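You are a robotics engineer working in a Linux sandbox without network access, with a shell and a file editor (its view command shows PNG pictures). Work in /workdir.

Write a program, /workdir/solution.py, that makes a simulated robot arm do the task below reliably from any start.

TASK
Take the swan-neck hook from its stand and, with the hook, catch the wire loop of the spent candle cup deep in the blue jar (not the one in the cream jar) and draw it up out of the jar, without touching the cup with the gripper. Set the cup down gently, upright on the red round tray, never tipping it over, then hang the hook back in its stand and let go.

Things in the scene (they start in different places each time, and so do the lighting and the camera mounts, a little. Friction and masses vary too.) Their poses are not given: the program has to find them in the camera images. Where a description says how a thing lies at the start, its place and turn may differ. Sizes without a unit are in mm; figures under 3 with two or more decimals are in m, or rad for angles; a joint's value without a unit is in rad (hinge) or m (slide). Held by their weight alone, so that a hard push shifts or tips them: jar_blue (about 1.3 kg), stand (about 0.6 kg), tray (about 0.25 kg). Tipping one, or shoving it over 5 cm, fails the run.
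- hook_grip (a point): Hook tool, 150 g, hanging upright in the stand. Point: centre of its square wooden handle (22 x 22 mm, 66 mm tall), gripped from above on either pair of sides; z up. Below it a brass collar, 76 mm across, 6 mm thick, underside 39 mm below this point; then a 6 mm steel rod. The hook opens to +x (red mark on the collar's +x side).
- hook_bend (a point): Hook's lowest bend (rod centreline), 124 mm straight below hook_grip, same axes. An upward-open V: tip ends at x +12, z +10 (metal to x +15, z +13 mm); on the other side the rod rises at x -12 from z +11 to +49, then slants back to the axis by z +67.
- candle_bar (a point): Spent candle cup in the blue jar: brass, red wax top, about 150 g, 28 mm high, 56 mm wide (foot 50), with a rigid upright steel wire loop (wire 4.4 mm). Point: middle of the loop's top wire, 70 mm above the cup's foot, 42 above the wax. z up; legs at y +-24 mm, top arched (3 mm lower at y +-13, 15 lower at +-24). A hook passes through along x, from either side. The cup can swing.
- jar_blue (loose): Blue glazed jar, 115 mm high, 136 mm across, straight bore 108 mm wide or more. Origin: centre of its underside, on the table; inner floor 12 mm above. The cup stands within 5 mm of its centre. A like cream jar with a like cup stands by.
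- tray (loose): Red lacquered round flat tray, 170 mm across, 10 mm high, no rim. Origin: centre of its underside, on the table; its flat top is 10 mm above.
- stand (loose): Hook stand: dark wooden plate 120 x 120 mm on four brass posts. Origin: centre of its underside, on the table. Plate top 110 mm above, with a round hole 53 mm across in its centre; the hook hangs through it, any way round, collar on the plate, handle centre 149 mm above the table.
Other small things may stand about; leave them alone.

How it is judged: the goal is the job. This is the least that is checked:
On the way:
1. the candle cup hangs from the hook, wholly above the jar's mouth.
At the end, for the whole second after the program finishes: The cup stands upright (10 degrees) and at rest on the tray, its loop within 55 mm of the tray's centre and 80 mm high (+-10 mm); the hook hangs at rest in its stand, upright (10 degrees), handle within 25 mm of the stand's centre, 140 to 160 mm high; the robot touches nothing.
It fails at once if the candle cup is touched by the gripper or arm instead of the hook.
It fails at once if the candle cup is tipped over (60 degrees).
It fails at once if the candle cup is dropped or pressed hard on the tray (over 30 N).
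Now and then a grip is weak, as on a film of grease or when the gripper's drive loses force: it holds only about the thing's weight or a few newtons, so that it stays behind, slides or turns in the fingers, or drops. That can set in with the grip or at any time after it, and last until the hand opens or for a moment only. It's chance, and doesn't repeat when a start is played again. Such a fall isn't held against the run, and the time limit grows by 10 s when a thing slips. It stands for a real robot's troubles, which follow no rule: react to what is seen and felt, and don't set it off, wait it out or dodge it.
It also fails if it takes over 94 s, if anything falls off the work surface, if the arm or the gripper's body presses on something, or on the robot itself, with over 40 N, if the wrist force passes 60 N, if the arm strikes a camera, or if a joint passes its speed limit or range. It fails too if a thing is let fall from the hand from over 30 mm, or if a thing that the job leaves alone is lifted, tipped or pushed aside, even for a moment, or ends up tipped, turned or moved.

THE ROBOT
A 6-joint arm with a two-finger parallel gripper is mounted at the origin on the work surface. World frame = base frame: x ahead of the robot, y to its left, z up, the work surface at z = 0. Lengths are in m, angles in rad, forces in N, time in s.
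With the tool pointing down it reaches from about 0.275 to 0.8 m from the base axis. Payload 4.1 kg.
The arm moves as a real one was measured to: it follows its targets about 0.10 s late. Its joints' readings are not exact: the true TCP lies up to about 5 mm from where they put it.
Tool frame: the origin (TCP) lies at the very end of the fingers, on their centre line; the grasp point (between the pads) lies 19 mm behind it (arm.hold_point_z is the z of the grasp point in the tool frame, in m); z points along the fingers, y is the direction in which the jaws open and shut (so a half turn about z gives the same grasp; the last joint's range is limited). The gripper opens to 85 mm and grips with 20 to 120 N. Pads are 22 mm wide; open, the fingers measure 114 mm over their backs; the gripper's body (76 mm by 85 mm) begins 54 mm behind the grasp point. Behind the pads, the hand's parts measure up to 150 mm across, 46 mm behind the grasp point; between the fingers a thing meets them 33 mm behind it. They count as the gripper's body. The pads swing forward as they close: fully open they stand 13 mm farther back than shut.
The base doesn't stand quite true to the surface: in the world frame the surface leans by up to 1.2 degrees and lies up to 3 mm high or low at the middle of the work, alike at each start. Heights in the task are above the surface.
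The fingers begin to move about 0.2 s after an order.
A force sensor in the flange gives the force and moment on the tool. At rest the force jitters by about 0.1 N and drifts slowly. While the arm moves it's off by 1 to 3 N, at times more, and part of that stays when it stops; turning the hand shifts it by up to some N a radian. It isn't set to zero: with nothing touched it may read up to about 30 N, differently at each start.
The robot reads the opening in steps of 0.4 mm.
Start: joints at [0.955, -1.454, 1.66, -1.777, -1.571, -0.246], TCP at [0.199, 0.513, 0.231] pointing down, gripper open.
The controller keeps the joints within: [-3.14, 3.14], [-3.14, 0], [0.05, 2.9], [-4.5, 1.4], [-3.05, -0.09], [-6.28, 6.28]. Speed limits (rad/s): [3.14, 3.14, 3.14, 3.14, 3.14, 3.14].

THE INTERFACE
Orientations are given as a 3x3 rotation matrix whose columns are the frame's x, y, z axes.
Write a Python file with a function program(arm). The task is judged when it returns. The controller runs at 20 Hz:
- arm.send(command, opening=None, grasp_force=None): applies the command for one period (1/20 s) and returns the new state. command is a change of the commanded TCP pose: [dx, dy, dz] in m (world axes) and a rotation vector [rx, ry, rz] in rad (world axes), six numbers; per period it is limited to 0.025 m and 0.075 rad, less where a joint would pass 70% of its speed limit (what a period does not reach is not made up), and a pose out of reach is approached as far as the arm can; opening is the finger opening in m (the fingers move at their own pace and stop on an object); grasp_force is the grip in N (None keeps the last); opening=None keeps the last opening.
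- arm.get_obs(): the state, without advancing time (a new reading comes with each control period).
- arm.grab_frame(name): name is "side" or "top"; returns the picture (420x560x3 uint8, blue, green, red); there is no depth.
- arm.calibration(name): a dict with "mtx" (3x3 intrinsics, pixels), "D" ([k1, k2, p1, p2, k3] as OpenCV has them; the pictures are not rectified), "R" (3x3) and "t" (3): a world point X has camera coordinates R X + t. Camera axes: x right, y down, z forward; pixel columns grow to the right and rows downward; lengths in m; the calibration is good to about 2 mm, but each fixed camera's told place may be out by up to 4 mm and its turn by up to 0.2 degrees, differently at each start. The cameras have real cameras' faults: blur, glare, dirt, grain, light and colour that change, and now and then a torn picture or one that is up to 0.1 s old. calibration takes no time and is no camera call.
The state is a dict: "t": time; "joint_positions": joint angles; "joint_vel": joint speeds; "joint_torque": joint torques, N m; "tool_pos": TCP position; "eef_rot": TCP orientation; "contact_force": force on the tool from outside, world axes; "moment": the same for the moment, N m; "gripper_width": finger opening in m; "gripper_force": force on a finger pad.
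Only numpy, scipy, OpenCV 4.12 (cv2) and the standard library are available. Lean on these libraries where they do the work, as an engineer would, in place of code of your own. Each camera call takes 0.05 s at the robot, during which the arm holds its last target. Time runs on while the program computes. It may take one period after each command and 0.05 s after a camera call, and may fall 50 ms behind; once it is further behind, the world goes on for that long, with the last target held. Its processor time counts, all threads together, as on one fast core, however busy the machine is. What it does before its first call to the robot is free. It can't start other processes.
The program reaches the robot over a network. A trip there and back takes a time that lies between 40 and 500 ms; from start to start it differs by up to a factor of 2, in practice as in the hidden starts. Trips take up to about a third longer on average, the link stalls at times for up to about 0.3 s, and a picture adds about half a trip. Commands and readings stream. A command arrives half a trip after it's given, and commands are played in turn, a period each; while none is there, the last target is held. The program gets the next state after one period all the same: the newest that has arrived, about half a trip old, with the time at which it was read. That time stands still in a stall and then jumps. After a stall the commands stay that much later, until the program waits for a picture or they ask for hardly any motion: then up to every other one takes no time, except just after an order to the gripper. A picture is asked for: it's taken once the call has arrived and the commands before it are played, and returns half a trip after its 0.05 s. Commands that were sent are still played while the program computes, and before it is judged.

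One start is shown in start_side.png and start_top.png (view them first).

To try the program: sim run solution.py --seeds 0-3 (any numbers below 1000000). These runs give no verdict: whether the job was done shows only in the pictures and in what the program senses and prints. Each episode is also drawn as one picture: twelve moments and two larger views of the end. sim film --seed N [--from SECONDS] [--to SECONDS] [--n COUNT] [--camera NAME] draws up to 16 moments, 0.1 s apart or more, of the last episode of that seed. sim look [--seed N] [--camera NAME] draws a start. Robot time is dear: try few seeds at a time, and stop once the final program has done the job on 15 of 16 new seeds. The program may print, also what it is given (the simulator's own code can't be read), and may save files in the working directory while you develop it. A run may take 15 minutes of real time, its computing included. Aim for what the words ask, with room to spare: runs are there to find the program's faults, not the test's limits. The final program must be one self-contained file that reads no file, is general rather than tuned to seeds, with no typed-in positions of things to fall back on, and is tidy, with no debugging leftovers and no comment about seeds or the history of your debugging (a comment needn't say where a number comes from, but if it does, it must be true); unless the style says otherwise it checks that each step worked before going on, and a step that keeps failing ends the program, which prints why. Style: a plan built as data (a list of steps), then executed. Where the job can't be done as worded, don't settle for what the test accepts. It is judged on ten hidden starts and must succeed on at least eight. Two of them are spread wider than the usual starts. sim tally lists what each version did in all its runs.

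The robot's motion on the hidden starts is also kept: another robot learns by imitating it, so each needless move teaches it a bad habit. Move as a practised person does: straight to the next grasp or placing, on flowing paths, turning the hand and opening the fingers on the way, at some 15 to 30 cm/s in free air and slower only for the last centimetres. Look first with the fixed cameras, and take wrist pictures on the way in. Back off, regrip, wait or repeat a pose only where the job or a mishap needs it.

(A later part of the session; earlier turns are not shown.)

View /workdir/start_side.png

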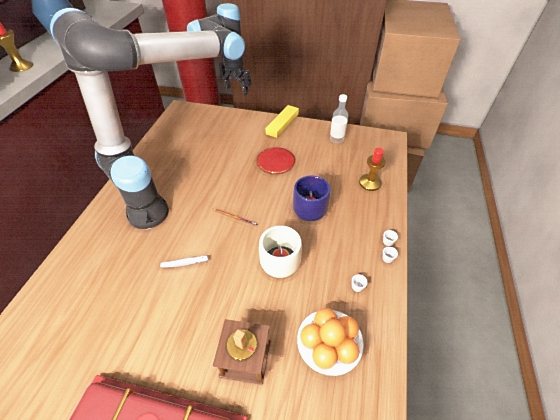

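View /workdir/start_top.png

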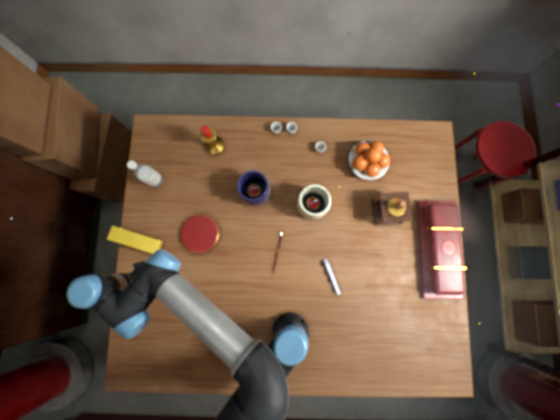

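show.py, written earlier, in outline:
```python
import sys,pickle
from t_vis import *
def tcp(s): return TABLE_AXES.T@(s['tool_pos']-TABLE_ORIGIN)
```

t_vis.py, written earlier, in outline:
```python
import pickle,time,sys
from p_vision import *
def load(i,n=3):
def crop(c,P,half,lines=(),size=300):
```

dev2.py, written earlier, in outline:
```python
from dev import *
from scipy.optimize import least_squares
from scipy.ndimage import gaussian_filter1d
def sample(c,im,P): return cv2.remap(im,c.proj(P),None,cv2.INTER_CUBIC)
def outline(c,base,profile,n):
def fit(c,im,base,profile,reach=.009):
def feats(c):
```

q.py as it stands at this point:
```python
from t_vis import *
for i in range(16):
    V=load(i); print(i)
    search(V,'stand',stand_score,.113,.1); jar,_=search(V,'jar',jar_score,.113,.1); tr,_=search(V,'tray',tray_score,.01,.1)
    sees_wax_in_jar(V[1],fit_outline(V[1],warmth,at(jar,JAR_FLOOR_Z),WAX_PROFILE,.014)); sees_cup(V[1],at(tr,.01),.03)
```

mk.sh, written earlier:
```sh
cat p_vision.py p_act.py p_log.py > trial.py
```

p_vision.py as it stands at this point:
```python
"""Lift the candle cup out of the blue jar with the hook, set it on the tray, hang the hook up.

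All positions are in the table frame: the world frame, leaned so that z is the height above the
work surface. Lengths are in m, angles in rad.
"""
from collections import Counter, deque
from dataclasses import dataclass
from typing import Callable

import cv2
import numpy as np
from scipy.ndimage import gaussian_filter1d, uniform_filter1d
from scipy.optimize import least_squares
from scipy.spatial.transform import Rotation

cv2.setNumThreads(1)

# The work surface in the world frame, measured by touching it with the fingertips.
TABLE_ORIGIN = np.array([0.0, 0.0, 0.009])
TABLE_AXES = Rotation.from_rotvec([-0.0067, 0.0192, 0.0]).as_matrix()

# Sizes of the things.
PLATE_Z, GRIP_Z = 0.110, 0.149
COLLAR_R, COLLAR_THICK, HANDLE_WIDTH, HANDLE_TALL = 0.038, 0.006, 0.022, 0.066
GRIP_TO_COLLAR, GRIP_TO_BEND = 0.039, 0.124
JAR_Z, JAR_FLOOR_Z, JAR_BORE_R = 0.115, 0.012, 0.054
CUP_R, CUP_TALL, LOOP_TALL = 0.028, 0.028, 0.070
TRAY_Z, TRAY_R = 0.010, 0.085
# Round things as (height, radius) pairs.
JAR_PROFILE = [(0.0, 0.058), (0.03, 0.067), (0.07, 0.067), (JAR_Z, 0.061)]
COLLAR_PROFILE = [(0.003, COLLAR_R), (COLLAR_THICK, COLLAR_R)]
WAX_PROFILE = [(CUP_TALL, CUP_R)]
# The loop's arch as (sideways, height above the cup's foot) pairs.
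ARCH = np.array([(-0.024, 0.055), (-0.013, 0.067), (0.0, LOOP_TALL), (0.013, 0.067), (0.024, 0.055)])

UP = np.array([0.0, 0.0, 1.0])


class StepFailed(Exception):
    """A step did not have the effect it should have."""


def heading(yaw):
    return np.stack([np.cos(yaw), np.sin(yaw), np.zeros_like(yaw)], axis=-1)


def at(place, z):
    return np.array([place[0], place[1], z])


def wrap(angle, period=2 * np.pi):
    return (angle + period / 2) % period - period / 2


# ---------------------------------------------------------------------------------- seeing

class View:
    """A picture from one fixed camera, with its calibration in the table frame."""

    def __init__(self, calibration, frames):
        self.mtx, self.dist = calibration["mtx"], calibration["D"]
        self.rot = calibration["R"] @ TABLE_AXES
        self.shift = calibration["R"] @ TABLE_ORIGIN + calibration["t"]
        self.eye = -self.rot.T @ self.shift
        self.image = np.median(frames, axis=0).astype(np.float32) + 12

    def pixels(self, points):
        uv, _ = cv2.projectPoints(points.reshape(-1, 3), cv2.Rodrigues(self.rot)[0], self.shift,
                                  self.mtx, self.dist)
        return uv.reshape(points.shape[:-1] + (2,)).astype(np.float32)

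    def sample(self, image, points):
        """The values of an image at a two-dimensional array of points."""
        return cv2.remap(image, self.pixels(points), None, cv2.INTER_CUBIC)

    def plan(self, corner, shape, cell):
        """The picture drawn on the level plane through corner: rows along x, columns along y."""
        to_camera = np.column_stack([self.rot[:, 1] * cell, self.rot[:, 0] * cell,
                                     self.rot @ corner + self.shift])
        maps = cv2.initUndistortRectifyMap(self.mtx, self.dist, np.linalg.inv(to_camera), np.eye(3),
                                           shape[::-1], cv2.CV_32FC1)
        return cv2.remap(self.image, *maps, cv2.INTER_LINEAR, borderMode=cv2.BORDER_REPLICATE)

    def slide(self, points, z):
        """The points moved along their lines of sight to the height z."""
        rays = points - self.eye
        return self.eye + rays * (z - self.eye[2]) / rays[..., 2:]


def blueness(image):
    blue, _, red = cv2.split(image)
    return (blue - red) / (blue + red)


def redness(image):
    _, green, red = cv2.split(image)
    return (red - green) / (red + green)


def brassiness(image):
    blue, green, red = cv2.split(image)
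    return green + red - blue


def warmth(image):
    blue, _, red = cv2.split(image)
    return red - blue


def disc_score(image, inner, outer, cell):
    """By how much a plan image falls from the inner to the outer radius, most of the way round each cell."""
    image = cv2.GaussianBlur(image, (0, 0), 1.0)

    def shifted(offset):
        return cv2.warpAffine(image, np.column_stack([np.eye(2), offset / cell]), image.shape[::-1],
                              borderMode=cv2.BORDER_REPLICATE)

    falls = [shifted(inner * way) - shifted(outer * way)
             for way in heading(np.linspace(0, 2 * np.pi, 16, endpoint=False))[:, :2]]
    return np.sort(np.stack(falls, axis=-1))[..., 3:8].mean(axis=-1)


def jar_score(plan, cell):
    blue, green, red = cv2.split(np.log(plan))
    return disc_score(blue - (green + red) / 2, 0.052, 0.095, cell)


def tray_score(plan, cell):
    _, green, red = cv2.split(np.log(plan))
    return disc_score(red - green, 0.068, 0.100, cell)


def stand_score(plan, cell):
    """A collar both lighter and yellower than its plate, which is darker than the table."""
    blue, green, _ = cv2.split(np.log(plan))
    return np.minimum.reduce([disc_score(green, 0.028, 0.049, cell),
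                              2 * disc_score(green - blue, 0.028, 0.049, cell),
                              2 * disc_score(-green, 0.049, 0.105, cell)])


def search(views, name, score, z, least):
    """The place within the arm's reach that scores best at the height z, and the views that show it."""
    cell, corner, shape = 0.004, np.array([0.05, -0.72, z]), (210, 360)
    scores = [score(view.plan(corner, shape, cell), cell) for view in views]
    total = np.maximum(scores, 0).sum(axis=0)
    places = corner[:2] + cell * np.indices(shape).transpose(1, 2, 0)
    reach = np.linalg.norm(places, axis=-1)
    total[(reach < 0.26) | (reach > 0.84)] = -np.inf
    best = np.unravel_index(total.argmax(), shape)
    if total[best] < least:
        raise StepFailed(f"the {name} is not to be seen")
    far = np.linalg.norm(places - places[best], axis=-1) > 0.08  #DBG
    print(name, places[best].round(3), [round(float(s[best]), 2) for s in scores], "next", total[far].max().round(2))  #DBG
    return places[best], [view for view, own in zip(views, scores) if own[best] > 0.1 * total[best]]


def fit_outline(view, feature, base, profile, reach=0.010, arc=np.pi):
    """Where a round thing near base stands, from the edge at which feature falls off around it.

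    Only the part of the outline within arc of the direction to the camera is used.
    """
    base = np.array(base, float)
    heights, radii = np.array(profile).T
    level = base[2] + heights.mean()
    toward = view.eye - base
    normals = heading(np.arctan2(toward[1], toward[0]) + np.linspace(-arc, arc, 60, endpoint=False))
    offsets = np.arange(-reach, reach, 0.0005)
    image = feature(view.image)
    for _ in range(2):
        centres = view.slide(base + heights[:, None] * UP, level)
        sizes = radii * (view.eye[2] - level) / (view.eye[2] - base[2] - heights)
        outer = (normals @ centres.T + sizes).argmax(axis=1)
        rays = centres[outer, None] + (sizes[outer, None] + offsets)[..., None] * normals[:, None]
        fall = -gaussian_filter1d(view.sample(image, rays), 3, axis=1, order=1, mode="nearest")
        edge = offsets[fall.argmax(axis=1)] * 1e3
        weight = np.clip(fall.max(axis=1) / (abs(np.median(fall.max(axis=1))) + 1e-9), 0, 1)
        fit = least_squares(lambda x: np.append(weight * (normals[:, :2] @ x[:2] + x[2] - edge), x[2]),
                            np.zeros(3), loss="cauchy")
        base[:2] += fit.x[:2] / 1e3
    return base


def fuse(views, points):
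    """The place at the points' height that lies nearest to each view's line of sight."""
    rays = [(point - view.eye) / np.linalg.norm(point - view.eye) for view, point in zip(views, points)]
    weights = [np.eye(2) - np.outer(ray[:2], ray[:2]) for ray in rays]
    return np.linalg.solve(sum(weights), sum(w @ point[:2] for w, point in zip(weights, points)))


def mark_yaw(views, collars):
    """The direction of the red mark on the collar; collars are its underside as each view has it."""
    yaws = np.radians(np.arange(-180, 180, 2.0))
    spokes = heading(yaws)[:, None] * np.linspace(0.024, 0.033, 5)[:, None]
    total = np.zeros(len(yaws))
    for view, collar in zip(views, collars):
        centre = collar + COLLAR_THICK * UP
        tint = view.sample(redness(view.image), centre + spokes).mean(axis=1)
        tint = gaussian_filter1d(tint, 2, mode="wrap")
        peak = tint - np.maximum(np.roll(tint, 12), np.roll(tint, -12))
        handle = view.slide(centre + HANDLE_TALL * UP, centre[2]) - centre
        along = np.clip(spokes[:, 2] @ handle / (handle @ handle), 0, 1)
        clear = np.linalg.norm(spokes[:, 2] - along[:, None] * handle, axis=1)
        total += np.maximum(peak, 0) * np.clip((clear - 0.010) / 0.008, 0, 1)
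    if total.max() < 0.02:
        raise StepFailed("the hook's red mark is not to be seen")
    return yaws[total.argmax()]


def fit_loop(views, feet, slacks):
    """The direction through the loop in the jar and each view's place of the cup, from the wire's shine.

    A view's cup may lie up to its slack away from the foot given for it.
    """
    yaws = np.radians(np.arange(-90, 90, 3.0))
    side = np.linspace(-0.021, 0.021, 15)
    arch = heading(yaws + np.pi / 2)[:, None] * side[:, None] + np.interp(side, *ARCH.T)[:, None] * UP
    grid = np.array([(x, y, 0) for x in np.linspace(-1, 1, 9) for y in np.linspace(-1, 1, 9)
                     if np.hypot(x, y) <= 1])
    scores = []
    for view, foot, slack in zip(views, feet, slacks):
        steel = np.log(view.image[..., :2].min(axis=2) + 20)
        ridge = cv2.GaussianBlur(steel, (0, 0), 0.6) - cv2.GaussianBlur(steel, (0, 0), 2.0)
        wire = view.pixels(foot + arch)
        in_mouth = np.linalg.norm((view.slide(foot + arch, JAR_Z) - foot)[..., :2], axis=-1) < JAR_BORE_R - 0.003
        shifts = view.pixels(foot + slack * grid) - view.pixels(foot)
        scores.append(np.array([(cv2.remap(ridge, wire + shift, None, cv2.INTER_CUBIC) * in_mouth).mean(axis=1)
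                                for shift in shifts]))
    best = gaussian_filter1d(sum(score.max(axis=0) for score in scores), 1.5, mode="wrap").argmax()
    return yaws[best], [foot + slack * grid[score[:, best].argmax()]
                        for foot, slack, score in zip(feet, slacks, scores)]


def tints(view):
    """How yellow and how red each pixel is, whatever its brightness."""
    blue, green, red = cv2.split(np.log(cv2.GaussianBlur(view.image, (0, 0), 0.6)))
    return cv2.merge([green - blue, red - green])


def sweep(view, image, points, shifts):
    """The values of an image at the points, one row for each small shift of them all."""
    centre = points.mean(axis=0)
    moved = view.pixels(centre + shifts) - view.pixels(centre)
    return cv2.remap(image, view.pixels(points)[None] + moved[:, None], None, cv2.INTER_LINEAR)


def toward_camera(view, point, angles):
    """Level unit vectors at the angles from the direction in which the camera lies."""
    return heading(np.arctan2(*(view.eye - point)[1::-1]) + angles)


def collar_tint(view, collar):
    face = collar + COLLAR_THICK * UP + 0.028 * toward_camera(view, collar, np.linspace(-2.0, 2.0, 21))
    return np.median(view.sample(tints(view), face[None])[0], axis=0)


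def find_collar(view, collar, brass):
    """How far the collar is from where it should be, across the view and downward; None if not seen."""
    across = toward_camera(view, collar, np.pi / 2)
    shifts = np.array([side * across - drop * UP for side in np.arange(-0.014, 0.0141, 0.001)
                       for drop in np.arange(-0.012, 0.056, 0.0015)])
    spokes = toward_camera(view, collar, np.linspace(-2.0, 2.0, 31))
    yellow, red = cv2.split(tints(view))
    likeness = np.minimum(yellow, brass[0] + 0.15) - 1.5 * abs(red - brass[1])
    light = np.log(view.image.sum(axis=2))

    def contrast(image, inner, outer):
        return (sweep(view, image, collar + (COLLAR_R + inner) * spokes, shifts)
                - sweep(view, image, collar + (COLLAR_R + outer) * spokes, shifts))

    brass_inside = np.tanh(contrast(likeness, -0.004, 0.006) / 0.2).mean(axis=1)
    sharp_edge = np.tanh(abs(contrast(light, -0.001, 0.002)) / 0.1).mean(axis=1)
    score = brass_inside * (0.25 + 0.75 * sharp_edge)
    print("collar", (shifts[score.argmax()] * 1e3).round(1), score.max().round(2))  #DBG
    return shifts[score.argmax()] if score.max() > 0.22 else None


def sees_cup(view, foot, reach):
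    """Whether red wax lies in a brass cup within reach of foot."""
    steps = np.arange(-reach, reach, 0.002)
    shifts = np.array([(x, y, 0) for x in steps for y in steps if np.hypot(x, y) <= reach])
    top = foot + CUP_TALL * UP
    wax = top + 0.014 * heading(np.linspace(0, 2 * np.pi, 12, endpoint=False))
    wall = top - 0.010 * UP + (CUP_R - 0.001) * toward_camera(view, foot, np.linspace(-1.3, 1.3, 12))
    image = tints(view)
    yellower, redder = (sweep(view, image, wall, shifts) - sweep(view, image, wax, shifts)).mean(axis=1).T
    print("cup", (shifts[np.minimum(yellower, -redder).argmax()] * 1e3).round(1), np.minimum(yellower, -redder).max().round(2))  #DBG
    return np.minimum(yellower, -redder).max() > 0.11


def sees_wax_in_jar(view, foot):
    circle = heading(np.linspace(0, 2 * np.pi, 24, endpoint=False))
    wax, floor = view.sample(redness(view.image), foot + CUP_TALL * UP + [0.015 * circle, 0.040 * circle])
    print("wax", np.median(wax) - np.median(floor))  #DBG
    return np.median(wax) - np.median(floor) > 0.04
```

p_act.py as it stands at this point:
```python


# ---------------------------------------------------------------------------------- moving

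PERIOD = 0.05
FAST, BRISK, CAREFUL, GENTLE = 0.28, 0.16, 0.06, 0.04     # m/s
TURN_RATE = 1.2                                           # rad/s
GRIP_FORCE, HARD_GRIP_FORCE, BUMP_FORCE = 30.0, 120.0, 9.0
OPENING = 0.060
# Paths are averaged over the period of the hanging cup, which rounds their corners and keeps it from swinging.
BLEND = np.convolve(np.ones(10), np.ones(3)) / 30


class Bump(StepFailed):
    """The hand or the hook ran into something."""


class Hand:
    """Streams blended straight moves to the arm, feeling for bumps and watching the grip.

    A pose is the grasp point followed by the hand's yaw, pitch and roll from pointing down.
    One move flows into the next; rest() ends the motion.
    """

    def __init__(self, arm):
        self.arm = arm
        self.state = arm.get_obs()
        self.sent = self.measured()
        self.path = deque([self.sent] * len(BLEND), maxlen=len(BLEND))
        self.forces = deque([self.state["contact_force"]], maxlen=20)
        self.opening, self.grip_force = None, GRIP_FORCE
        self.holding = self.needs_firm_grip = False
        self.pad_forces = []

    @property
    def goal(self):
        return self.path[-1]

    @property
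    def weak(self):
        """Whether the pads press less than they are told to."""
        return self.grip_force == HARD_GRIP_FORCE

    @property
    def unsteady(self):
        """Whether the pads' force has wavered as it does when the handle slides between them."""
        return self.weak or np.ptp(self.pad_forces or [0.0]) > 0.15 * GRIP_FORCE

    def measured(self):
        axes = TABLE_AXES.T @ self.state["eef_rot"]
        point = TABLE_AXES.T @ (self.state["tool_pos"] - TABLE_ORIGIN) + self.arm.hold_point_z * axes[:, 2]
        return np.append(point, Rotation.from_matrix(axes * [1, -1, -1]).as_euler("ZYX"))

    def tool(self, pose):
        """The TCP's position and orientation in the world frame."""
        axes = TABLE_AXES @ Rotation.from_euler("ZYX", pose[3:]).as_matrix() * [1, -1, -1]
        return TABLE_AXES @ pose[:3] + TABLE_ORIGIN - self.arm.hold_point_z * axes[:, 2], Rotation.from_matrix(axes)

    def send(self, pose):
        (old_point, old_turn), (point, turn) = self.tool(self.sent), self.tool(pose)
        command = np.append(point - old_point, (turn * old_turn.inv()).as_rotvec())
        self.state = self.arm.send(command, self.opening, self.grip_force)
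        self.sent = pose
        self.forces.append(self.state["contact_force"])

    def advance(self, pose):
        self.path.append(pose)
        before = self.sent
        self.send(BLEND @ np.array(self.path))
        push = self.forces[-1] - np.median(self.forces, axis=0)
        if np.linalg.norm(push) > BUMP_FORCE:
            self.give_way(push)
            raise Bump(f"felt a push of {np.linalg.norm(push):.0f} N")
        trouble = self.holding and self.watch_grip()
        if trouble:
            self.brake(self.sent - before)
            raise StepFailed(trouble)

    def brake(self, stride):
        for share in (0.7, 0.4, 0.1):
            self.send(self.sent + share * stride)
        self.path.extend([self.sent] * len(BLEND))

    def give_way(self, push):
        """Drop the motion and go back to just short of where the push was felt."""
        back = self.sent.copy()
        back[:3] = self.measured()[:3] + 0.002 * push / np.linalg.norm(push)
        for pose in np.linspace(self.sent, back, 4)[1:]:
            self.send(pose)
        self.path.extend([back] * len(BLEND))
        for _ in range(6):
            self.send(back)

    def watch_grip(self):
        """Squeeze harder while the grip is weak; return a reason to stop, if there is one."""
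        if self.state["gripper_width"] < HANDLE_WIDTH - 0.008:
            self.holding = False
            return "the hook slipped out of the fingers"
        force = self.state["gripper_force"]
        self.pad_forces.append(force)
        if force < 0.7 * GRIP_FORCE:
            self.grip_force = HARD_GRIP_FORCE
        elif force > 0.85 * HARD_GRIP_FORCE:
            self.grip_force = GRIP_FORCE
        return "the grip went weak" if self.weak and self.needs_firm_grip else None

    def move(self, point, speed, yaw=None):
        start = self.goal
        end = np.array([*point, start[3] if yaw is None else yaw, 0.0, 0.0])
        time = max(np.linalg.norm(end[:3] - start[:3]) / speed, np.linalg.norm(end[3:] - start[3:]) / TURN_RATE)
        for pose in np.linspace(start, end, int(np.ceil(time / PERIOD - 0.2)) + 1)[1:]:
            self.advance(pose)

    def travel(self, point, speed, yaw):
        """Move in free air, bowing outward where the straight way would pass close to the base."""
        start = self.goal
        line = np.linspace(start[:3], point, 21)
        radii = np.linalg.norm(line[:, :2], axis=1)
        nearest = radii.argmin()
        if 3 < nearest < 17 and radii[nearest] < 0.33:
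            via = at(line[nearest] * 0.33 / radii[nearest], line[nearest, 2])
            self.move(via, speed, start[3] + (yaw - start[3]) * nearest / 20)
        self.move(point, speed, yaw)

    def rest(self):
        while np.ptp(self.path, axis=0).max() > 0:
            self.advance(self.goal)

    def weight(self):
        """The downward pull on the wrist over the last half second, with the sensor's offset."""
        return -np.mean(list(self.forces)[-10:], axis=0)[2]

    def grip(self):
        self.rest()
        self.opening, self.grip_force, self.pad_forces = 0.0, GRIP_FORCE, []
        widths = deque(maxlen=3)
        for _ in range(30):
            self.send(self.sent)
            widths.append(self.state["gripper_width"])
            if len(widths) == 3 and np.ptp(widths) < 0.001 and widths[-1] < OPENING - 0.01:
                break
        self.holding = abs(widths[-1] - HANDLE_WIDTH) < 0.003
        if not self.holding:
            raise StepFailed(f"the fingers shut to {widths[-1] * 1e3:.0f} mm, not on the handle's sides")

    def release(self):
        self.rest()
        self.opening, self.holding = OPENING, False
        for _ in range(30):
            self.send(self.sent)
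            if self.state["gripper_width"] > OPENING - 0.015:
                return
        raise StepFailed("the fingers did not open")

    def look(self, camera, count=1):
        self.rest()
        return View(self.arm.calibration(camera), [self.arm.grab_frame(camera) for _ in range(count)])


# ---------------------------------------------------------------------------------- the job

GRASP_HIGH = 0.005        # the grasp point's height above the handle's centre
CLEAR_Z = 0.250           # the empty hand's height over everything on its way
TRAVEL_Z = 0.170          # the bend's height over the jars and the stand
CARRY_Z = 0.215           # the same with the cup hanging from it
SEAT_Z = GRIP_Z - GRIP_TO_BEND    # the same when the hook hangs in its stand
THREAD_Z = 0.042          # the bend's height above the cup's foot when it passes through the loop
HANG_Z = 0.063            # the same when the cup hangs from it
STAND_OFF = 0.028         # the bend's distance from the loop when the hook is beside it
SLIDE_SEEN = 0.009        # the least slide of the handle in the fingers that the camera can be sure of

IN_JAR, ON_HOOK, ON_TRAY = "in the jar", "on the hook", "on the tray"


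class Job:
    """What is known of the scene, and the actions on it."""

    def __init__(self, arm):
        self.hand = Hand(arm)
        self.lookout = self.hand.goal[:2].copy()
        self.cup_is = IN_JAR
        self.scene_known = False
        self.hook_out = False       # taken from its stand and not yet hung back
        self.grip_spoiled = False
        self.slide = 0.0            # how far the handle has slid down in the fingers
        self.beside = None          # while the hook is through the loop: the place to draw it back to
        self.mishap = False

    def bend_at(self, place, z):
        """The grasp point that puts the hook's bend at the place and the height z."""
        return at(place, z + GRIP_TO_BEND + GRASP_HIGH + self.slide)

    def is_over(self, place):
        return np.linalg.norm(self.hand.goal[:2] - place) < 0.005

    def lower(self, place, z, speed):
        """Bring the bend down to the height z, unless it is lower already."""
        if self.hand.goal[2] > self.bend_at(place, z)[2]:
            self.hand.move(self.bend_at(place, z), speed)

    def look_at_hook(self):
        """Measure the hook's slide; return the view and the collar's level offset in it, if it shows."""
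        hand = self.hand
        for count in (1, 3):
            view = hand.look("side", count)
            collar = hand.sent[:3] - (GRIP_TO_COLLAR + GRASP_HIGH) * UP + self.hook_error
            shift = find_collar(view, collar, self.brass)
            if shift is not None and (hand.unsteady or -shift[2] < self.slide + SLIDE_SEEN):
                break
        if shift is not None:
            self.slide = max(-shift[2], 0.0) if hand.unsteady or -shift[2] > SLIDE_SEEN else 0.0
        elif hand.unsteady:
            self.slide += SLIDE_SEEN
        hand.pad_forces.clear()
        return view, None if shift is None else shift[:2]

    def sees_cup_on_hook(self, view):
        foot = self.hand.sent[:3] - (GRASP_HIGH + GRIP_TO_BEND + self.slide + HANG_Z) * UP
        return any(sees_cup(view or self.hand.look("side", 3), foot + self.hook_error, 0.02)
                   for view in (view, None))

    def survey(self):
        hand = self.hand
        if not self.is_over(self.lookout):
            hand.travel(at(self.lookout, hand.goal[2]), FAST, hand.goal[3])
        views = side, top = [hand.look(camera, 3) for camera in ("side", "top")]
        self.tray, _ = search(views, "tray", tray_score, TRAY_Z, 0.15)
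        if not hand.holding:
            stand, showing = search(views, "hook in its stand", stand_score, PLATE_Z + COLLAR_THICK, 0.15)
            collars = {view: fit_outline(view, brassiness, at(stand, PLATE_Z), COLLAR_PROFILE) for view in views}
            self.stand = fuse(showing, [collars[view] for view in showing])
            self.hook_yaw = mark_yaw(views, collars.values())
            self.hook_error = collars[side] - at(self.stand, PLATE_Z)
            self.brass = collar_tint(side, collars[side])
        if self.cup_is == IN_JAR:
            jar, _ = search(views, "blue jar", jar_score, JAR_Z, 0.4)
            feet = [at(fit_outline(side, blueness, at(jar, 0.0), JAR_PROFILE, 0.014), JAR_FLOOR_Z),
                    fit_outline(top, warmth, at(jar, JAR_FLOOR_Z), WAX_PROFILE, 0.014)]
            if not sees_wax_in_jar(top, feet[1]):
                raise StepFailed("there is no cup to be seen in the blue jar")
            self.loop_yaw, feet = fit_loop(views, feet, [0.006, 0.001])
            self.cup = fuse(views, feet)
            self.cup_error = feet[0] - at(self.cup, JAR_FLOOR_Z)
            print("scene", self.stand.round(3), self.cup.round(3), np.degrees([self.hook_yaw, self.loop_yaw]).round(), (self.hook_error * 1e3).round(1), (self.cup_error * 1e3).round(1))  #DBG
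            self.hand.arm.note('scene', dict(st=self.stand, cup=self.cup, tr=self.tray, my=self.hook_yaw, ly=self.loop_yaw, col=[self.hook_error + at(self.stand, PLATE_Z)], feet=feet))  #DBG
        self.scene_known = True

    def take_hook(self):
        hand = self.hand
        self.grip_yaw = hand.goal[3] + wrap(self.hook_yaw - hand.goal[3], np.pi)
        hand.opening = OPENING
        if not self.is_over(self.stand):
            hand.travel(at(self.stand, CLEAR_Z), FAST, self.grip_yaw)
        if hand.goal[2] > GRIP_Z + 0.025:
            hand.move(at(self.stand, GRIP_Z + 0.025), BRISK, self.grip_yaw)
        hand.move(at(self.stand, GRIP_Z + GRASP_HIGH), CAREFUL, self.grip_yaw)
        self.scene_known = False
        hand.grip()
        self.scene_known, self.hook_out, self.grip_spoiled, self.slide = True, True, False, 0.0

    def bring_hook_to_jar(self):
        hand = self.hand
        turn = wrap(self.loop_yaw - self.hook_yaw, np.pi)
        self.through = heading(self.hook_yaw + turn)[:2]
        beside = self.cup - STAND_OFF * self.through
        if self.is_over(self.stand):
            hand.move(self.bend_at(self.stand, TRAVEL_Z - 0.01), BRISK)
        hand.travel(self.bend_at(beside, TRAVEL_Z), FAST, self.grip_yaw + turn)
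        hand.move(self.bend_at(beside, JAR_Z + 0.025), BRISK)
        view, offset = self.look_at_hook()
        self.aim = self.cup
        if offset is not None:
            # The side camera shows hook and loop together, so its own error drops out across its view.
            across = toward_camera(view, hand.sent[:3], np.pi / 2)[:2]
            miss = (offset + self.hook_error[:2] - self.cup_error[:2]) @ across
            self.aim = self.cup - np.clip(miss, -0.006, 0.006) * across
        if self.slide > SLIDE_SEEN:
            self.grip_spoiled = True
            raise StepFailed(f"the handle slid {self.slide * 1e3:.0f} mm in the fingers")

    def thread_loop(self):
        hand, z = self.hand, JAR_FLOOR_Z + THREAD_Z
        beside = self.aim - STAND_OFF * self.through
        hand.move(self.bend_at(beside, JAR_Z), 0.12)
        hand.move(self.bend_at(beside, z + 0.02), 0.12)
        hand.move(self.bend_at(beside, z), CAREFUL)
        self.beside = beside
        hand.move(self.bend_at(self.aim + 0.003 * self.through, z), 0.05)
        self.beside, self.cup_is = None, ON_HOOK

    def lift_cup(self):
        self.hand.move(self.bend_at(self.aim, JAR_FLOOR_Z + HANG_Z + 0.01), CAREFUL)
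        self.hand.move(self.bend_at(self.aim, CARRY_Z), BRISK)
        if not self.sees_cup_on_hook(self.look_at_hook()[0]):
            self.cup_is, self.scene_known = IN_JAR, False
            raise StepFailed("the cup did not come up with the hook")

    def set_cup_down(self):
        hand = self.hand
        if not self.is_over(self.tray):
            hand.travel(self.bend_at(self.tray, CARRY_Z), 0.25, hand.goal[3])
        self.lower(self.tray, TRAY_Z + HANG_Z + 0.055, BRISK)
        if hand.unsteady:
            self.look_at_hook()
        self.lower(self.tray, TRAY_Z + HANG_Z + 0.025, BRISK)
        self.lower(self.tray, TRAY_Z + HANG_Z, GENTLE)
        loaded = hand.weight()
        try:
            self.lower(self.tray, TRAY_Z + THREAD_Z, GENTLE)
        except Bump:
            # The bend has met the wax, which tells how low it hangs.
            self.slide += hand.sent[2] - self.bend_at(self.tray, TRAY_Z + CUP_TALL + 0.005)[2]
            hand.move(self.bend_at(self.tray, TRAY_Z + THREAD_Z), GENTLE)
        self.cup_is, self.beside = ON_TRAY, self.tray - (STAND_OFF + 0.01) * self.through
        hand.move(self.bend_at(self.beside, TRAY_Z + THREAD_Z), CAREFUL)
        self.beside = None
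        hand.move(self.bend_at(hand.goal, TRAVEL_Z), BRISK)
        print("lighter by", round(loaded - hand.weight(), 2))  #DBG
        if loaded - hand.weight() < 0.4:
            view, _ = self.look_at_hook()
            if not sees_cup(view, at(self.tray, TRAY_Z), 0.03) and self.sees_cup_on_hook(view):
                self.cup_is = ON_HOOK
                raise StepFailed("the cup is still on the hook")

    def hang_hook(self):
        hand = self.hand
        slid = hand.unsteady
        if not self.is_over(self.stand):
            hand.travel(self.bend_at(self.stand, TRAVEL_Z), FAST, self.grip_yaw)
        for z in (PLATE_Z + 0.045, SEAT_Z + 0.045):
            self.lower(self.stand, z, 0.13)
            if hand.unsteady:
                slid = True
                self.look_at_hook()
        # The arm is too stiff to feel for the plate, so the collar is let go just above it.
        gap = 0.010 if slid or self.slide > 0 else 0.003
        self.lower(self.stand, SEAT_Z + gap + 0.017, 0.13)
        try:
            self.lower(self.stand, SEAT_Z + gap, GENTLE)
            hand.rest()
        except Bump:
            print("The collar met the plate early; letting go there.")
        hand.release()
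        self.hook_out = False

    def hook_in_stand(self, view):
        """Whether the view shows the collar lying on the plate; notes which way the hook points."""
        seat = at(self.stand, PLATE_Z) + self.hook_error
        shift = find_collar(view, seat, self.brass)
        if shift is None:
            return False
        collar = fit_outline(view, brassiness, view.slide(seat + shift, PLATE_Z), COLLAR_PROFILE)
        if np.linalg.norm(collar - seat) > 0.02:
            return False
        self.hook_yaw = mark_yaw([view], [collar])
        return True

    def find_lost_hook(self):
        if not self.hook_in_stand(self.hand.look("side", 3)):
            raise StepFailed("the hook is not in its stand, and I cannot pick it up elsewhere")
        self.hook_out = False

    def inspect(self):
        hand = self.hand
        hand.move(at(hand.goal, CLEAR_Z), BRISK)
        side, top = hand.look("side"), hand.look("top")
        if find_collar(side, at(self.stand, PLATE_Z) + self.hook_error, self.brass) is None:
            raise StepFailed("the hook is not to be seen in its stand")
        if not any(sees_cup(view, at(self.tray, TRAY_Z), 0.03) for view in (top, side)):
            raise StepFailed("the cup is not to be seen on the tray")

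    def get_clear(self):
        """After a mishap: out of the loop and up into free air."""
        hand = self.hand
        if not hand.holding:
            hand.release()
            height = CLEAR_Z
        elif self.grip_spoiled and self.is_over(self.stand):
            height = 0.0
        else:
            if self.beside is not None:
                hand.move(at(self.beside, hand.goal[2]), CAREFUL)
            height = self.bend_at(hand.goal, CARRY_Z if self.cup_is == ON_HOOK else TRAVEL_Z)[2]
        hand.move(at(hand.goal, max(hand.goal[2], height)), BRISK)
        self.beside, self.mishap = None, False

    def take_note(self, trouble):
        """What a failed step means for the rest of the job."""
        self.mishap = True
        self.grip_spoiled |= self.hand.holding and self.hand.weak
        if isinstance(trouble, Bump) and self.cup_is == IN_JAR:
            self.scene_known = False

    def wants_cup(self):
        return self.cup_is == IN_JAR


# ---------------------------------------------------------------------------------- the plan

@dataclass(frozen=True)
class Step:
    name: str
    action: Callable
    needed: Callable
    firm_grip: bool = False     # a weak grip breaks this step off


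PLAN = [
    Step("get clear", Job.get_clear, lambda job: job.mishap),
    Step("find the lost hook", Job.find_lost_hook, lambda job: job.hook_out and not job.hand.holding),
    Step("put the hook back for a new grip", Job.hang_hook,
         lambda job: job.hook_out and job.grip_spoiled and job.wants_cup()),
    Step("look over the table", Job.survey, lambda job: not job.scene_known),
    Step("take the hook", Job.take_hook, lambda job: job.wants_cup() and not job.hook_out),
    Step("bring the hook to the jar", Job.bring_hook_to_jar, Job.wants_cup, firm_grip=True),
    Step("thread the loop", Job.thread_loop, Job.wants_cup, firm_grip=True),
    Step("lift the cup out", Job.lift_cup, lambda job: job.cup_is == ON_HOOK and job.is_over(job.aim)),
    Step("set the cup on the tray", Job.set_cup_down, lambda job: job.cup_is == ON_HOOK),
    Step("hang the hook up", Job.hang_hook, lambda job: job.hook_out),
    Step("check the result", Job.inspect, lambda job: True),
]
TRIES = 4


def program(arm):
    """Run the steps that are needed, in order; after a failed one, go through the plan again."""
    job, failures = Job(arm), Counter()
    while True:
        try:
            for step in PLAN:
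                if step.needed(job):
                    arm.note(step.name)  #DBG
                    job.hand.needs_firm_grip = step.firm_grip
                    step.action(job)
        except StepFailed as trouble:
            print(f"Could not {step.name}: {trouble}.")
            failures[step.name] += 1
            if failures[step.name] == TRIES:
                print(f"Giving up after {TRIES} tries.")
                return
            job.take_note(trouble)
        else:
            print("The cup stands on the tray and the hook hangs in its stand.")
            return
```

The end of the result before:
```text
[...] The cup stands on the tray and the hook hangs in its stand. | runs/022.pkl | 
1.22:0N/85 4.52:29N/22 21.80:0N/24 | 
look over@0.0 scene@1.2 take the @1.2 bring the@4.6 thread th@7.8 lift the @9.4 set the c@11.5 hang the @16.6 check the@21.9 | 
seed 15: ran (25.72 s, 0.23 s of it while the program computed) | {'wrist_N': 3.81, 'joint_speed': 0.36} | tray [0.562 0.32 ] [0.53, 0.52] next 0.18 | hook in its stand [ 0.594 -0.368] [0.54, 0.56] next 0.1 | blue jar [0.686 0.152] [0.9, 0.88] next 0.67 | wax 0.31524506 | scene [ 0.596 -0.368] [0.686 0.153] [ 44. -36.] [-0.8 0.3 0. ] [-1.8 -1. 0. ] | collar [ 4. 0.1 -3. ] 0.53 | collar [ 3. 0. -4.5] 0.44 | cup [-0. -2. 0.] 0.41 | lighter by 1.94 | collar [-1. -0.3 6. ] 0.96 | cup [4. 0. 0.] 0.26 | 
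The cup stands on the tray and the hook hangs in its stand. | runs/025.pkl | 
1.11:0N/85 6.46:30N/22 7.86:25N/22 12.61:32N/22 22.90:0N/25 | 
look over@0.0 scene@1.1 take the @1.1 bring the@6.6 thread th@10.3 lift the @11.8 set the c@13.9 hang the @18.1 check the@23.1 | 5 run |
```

```bash
cd /workdir; cat > q2.py <<'E'
from show import *
cal,log=pickle.load(open('runs/%03d.pkl'%int(sys.argv[1]),'rb'))
for e in log:
    if e[0]=='send' and float(sys.argv[2])<e[3]['t']<float(sys.argv[3]): s=e[3]; print('%.2f'%s['t'],(tcp(s)*1e3).round(1),s['contact_force'].round(1),'%.4f %.1f'%(s['gripper_width'],s['gripper_force']))
E
python3 q2.py 24 11.2 11.9; python3 q2.py 25 7.6 8.1; ls -t pics/film* | head -7
```

```bash
cd /workdir; sim film --seed 15 --from 9.5 --to 18.5 --n 16 --camera side
```

```text
11.21 [636.5  94.3 164.6] [ 5.7 17.3 -6.7] 0.0216 29.8
11.25 [638.   94.7 165.1] [ 4.7 17.9 -6.1] 0.0216 29.8
11.31 [639.8  95.2 166. ] [ 4.6 18.8 -6.4] 0.0216 29.6
11.36 [641.1  95.5 167.1] [ 4.4 18.8 -6.4] 0.0216 29.6
11.41 [642.1  95.8 168.5] [ 4.8 18.6 -5.5] 0.0220 11.7
11.45 [642.8  96.  169.9] [ 5.2 18.2 -5.1] 0.0220 9.6
11.51 [643.4  96.1 172.1] [ 5.3 18.1 -5.5] 0.0208 117.2
11.56 [643.7  96.2 174.4] [ 5.3 18.8 -4.9] 0.0208 117.2
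11.61 [643.7  96.2 176.9] [ 5.1 19.3 -5.3] 0.0208 117.2
11.66 [643.6  96.2 179.7] [ 6.  18.9 -5.4] 0.0208 117.2
11.70 [643.4  96.1 182.2] [ 4.7 19.6 -5.8] 0.0208 117.2
11.76 [643.2  96.  186. ] [ 4.4 19.4 -6.7] 0.0208 117.2
11.81 [643.   96.  189.8] [ 5.4 19.  -6.3] 0.0208 117.2
11.86 [642.8  96.  194.1] [ 4.9 18.5 -8.8] 0.0208 116.8
7.61 [ 596.4 -367.3  232.5] [-2.5 -3.9  5.2] 0.0216 29.6
7.66 [ 596.5 -365.9  239.7] [-3.5 -4.2  5.2] 0.0216 29.6
7.71 [ 596.8 -363.3  246.1] [-2.4 -5.1  5. ] 0.0216 29.6
7.77 [ 597.4 -358.7  252.8] [-2.3 -5.1  4.9] 0.0216 29.6
7.81 [ 598.  -354.2  256.9] [-2.  -5.2  5.7] 0.0216 29.4
7.86 [ 598.8 -347.6  261.1] [-0.3 -7.   5.9] 0.0216 24.6
7.91 [ 599.8 -339.5  264.6] [-0.6 -5.6  5.7] 0.0216 24.1
7.96 [ 601.  -330.1  267.3] [-2.7 -4.4  3.3] 0.0216 24.0
8.02 [ 602.7 -317.4  269.5] [-3.1 -3.2  5.1] 0.0216 24.0
8.06 [ 604.  -307.3  270.5] [-1.9 -3.   7.9] 0.0216 24.0
pics/film_49_15.png
pics/film_49_14.png
pics/film_49_13.png
pics/film_49_12.png
pics/film_49_11.png
pics/film_44_1.png
pics/film_44_0.png
```

```text
picture: /workdir/pics/part_0_15.png
```

View /workdir/pics/part_0_15.png

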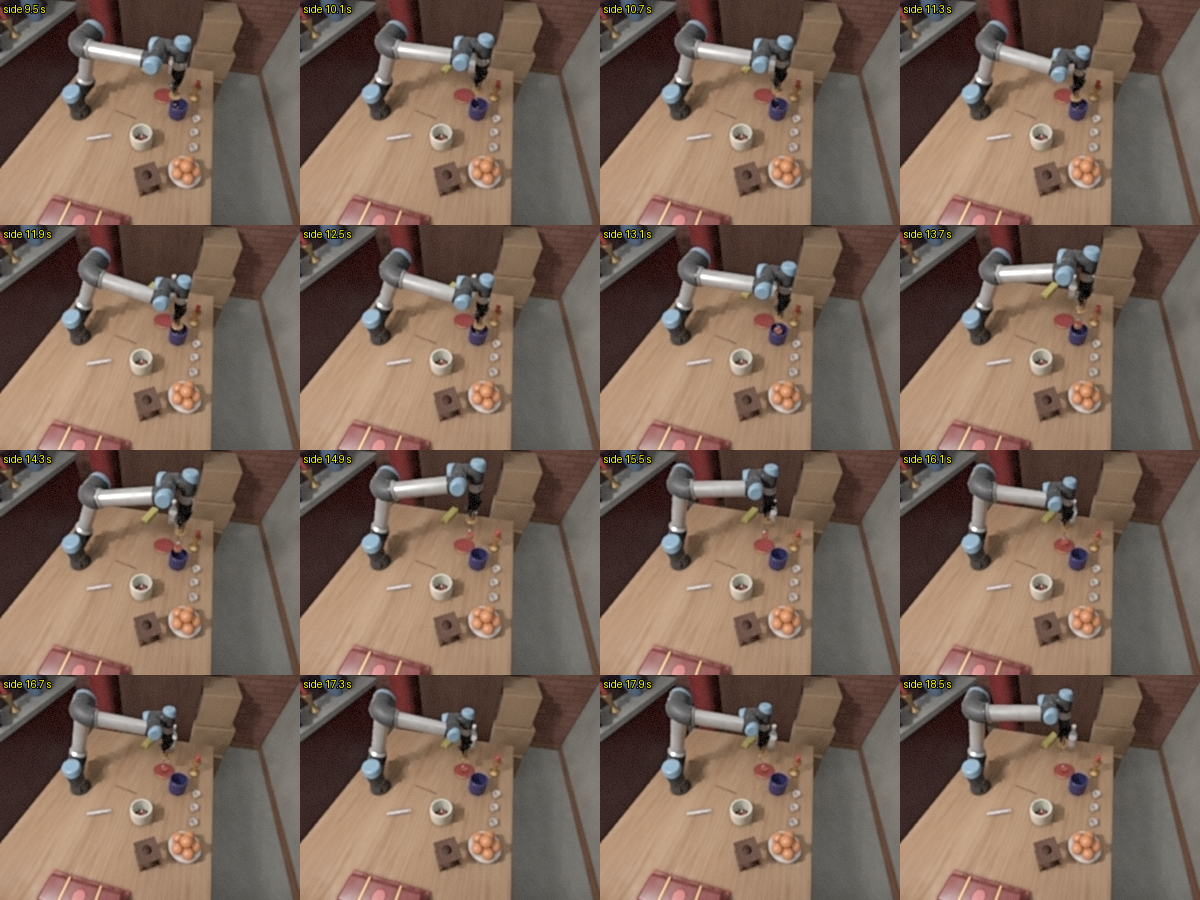

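```bash
cd /workdir; cat > q.py <<'E'
from t_vis import *
rows=[]
for i in (0,15,14):
    V=load(i); ims=[]
    for name,c,f,rng in(('candle',(.76,.32),lambda im:redness(im),.08),('bottle',(.6,.6),None,0)):
        if f is None: continue
        g=np.array([(c[0]+x,c[1]+y,z) for x in np.arange(-rng,rng,.004) for y in np.arange(-rng,rng,.004) for z in np.arange(.08,.25,.004)]).reshape(40,-1,3)
        s=np.minimum(*[v.sample(f(v.image),g) for v in V]); m=g[s>.8*s.max()]; print(i,m.mean(0).round(3),m[:,2].max())
        p=m.mean(0); ims.append(crop(V[0],at(p,.1),.15,[[at(p,z) for z in np.arange(0,.251,.05)]],400))
    rows.append(np.hstack(ims))
cv2.imwrite('pics/q.png',np.hstack(rows))
V=load(0)
from dev2 import tri
class C: pass
def ray(v,u):
    x=cv2.undistortPoints(np.float32([[u]]),v.mtx,v.dist)[0,0]; c=C(); c.pos=v.eye; return c,v.eye+v.rot.T@[*x,1]
(a,p),(b,q)=ray(V[0],(334,95)),ray(V[1],(126,187)); print('bottle top',tri([a,b],[p,q])[0])
E
python3 q.py
```

View /workdir/pics/q.png

```text
0 [0.8   0.359 0.15 ] 0.19200000000000012
15 [0.8   0.364 0.142] 0.1880000000000001
14 [0.801 0.368 0.128] 0.1640000000000001
bottle top [0.57225505 0.57645609 0.22896291]
```

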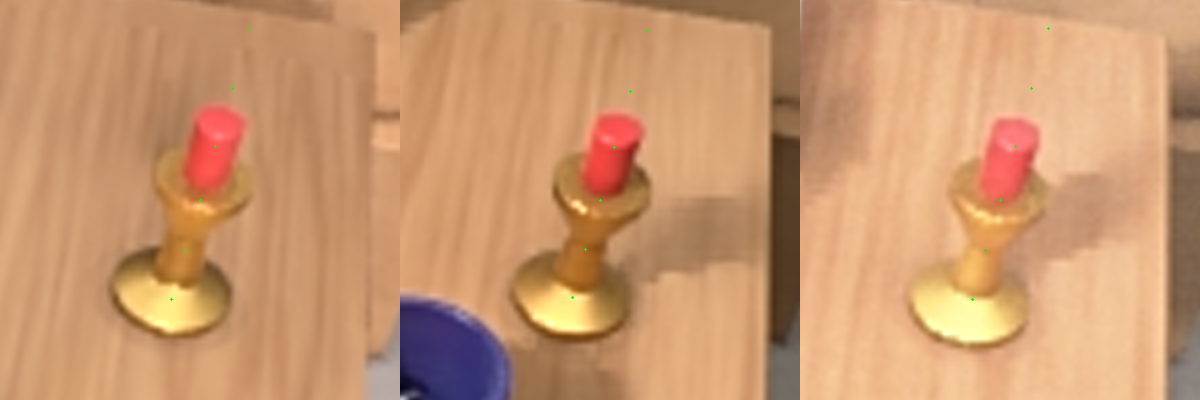

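```bash
cd /workdir; python3 - <<'E'
s=open('p_vision.py').read()
s=s.replace('''        return (sweep(view, image, collar + (COLLAR_R + inner) * spokes, shifts)
                - sweep(view, image, collar + (COLLAR_R + outer) * spokes, shifts))''','''        return (sweep(view, image, edge + inner * spokes, shifts)
                - sweep(view, image, edge + outer * spokes, shifts))''')
s=s.replace('''    yellow, red = cv2.split(tints(view))
    likeness''','''    edge = collar + COLLAR_R * spokes - 0.002 * UP      # the rim's glint spreads a little below it
    yellow, red = cv2.split(tints(view))
    likeness''')
s=s.replace("score.max() > 0.22","score.max() > 0.2")
open('p_vision.py','w').write(s)
s=open('p_act.py').read()
s=s.replace("THREAD_Z = 0.042","THREAD_Z = 0.044").replace("SLIDE_SEEN = 0.009","SLIDE_SEEN = 0.011")
s=s.replace('''            self.brake(self.sent - before)
''','''            self.brake(self.sent - before)
            self.watch_grip()
''')
s=s.replace("self.grip_spoiled |= self.hand.holding and self.hand.weak","self.grip_spoiled |= self.hand.holding and (self.hand.weak or self.is_over(self.stand))")
open('p_act.py','w').write(s)
E
cat > go.sh <<'E'
sim run ${2:-trial.py} --seeds $1 > last.log; cat last.log >> all.log; grep -v -e drawn -e printed: -e '^ *tray \[' -e 'blue jar \[' -e 'wax ' -e 'The cup stands' last.log | sed 's/peaks (.*limit)://; s/, [0-9.]* s of it while the program computed//; s/hook in its stand//' | awk '/^seed|Could|Giving|The |Trace|Error|N\/|@/{printf "\n"} {$1=$1; printf "%s | ",$0}'; echo; grep -c 'The cup stands' last.log
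E
sh mk.sh; sh go.sh 100-111
```

```text

seed 100: ran (25.37 s) | {'wrist_N': 4.21, 'joint_speed': 0.28} | [ 0.382 -0.3 ] [0.5, 0.67] next 0.19 | scene [ 0.382 -0.301] [0.639 0.144] [ 16. -15.] [-0.1 2.3 0. ] [-0.7 0.7 0. ] | collar [ 2. 0.2 -4.5] 0.75 | collar [ 3. 0.2 -6. ] 0.7 | cup [ 2. -10. 0.] 0.37 | lighter by 1.15 | collar [-0.8 -0.6 -4.5] 0.89 | cup [10. -6. 0.] 0.27 | runs/027.pkl | 
1.12:0N/85 6.02:31N/22 22.45:0N/25 | 
look over@0.0 scene@1.1 take the @1.1 bring the@6.1 thread th@9.7 lift the @11.3 set the c@13.3 hang the @17.6 check the@22.6 | 
seed 101: ran (24.35 s) | {'wrist_N': 3.38, 'joint_speed': 0.21} | [0.498 0.496] [0.05, 0.5] next 0.16 | scene [0.499 0.502] [ 0.61 -0.106] [16. 15.] [ 0.3 -8.3 0. ] [-0.5 -3.3 0. ] | collar [-2.9 -0.6 12. ] 0.76 | collar [-3. -0.5 6. ] 0.91 | cup [-4. 2. 0.] 0.22 | lighter by 1.6 | collar [-0. -0. 1.5] 0.37 | cup [-4. -4. 0.] 0.2 | runs/026.pkl | 
1.22:0N/85 4.22:29N/22 21.40:0N/24 | 
look over@0.0 scene@1.2 take the @1.2 bring the@4.3 thread th@8.3 lift the @9.9 set the c@12.0 hang the @16.2 check the@21.6 | 
seed 102: ran (26.04 s) | {'wrist_N': 2.92, 'joint_speed': 0.24} | [ 0.482 -0.224] [0.34, 0.48] next 0.07 | scene [ 0.481 -0.223] [0.575 0.17 ] [22. 63.] [-1.4 -3.1 0. ] [ 0.8 -7.7 0. ] | collar [ 3. 0.5 -1.5] 0.68 | collar [ 4. 0.6 -3. ] 0.68 | cup [ 6. -4. 0.] 0.26 | lighter by 0.07 | collar [ 4.9 1.1 -4.5] 0.5 | cup [ 2. -4. 0.] 0.21 | collar [-0. -0. -1.5] 0.87 | cup [6. 4. 0.] 0.29 | runs/029.pkl | 
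1.27:0N/85 6.12:31N/22 23.02:0N/25 | 
look over@0.0 scene@1.2 take the @1.2 bring the@6.2 thread th@9.4 lift the @10.9 set the c@13.0 hang the @18.3 check the@23.2 | 
seed 103: ran (24.8 s) | {'wrist_N': 3.44, 'joint_speed': 0.3} | [ 0.498 -0.236] [0.25, 0.54] next 0.21 | scene [ 0.494 -0.236] [ 0.468 -0.007] [-18. 69.] [-3.3 0.1 0. ] [-3.6 1. 0. ] | collar [ 1.9 0.6 12. ] 0.58 | collar [ 1. 0.3 12. ] 0.45 | cup [-4. 12. 0.] 0.36 | lighter by 0.4 | collar [1.9 0.7 6. ] 0.81 | cup [ 6. 10. 0.] 0.16 | runs/028.pkl | 
1.21:0N/85 6.01:29N/22 21.68:0N/27 | 
look over@0.0 scene@1.2 take the @1.2 bring the@6.1 thread th@9.2 lift the @10.7 set the c@12.8 hang the @17.4 check the@21.8 | 
seed 104: ran (24.73 s) | {'wrist_N': 3.18, 'joint_speed': 0.29} | [0.53 0.476] [0.2, 0.58] next 0.05 | scene [0.529 0.479] [0.523 0.13 ] [-20. -6.] [-0.7 0.8 0. ] [-1.3 -2.6 0. ] | collar [-3.9 -1. 1.5] 0.43 | collar [-2.9 -0.6 -4.5] 0.58 | cup [-4. -4. 0.] 0.33 | lighter by 0.86 | collar [-2. -0.3 3. ] 0.49 | cup [-4. -2. 0.] 0.31 | runs/032.pkl | 
1.43:0N/85 4.67:30N/22 6.33:27N/22 10.22:32N/22 21.68:0N/27 | 
look over@0.0 scene@1.4 take the @1.4 bring the@4.8 thread th@7.8 lift the @9.4 set the c@11.5 hang the @16.5 check the@21.8 | 
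seed 105: ran (28.11 s) | {'wrist_N': 3.49, 'joint_speed': 0.26} | [ 0.502 -0.396] [0.38, -0.24] next 0.12 | scene [ 0.501 -0.395] [0.642 0.166] [0. 6.] [0. 0. 0.] [-3. -7.8 0. ] | collar [5. 0.3 0. ] 0.36 | collar [ 5. 0.2 -3. ] 0.32 | cup [ 6. -4. 0.] 0.2 | lighter by 1.01 | collar [-0.9 -0.5 -3. ] 0.9 | cup [16. 6. 0.] 0.27 | runs/033.pkl | 
1.38:0N/85 6.78:30N/22 24.98:0N/27 | 
look over@0.0 scene@1.3 take the @1.3 bring the@6.9 thread th@10.7 lift the @12.3 set the c@14.6 hang the @19.4 check the@25.1 | 
seed 106: ran (25.03 s) | {'wrist_N': 4.45, 'joint_speed': 0.22} | [0.39 0.424] [0.14, 0.66] next 0.12 | scene [0.392 0.425] [0.607 0.079] [16. 3.] [ 2. -3.3 0. ] [ 1.9 -3.1 0. ] | collar [-1. -0.1 3. ] 0.47 | collar [-2. -0.2 4.5] 0.36 | cup [-2. -6. 0.] 0.33 | lighter by 0.63 | collar [-0. -0. 1.5] 0.47 | cup [-2. -4. 0.] 0.3 | runs/030.pkl | 
1.54:0N/85 4.44:29N/22 21.89:0N/27 | 
look over@0.0 scene@1.5 take the @1.5 bring the@4.5 thread th@7.8 lift the @9.4 set the c@11.5 hang the @16.6 check the@22.0 | 
seed 107: ran (23.87 s) | {'wrist_N': 3.16, 'joint_speed': 0.34} | [0.622 0.248] [0.3, 0.59] next 0.1 | scene [0.624 0.251] [ 0.602 -0.145] [12. 69.] [-1.7 3.5 0. ] [-0.7 3.3 0. ] | collar [-2.9 -0.6 -1.5] 0.78 | collar [-2. -0.3 -1.5] 0.72 | cup [-0. -4. 0.] 0.29 | lighter by 1.11 | collar [ 1. 0.1 -3. ] 0.73 | cup [-4. -8. 0.] 0.24 | runs/031.pkl | 
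1.02:0N/85 4.72:29N/22 20.99:0N/26 | 
look over@0.0 scene@1.0 take the @1.0 bring the@4.8 thread th@8.1 lift the @9.7 set the c@11.7 hang the @16.2 check the@21.1 | 
seed 108: ran (28.72 s) | {'wrist_N': 25.61, 'joint_speed': 0.27} | [ 0.394 -0.316] [0.5, 0.19] next 0.14 | scene [ 0.392 -0.314] [0.532 0.231] [ 18. -75.] [1. 3.9 0. ] [1.9 6.4 0. ] | collar [-0. -0. 9.] 0.69 | 
Could not thread the loop: the grip went weak. | collar [1. 0.2 4.5] 0.77 | collar [-0. -0. -1.5] 0.5 | cup [ 2. -4. 0.] 0.34 | lighter by 0.1 | collar [ 2.9 0.7 -1.5] 0.6 | cup [ 0. 14. 0.] 0.3 | 
The collar met the plate early; letting go there. | collar [-0. -0. 1.5] 0.88 | cup [2. 0. 0.] 0.2 | runs/037.pkl | 
1.08:0N/85 6.08:31N/22 10.43:21N/22 10.47:11N/22 10.53:36N/22 10.57:117N/21 25.13:120N/21 25.28:117N/21 25.78:64N/21 25.83:0N/28 | 
look over@0.0 scene@1.0 take the @1.0 bring the@6.2 thread th@9.9 get clear@10.6 bring the@11.1 thread th@12.0 lift the @13.6 set the c@15.6 hang the @20.5 check the@26.0 | 
seed 109: ran (24.0 s) | {'wrist_N': 3.08, 'joint_speed': 0.25} | [0.534 0.424] [0.04, 0.45] next 0.1 | scene [0.535 0.424] [ 0.472 -0.17 ] [-12. -21.] [-0.2 10.6 0. ] [-2.6 2.3 0. ] | collar [-8.1 -3.8 -7.5] 0.76 | collar [-8.3 -3.5 -9. ] 0.73 | cup [ -8. -10. 0.] 0.32 | lighter by 1.36 | collar [ 2. 0.3 -4.5] 0.31 | cup [ -6. -12. 0.] 0.15 | runs/034.pkl | 
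1.12:0N/85 4.27:29N/22 21.09:0N/26 | 
look over@0.0 scene@1.1 take the @1.1 bring the@4.4 thread th@8.3 lift the @9.9 set the c@11.9 hang the @16.0 check the@21.2 | 
seed 110: ran (23.72 s) | {'wrist_N': 3.83, 'joint_speed': 0.22} | [0.494 0.344] [0.05, 0.47] next 0.11 | scene [0.496 0.344] [0.671 0.23 ] [ 4. 15.] [10.2 -0.7 0. ] [ 6.7 -4.3 0. ] | collar [-0. -0. 1.5] 0.48 | collar [ 1. -0. -1.5] 0.45 | cup [ 2. -2. 0.] 0.33 | lighter by 1.34 | collar [-0. -0. 1.5] 0.51 | cup [-2. -4. 0.] 0.16 | runs/035.pkl | 
1.26:0N/85 4.40:9N/22 4.45:30N/22 20.74:0N/29 | 
look over@0.0 scene@1.2 take the @1.2 bring the@4.5 thread th@7.0 lift the @8.6 set the c@10.6 hang the @16.1 check the@20.9 | 
seed 111: ran (26.22 s) | {'wrist_N': 3.25, 'joint_speed': 0.24} | [ 0.55 -0.316] [0.41, 0.51] next 0.14 | scene [ 0.551 -0.32 ] [ 0.68 -0.13] [34. 27.] [2.3 3.7 0. ] [1.9 4.7 0. ] | collar [ 4. 0.1 -3. ] 0.81 | collar [ 2. -0. -1.5] 0.62 | cup [ 6. -4. 0.] 0.31 | lighter by 0.13 | collar [ 4.9 1. -3. ] 0.44 | cup [14. -8. 0.] 0.08 | cup [-18. 2. 0.] 0.0 | cup [-18. 8. 0.] -0.0 | collar [ 2.9 0.9 -3. ] 0.72 | cup [ 6. -6. 0.] 0.25 | runs/036.pkl | 
1.28:0N/85 6.48:30N/22 23.25:0N/24 | 
look over@0.0 scene@1.2 take the @1.2 bring the@6.6 thread th@9.2 lift the @10.8 set the c@12.9 hang the @19.0 check the@23.4 | 12 run | 
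12
```

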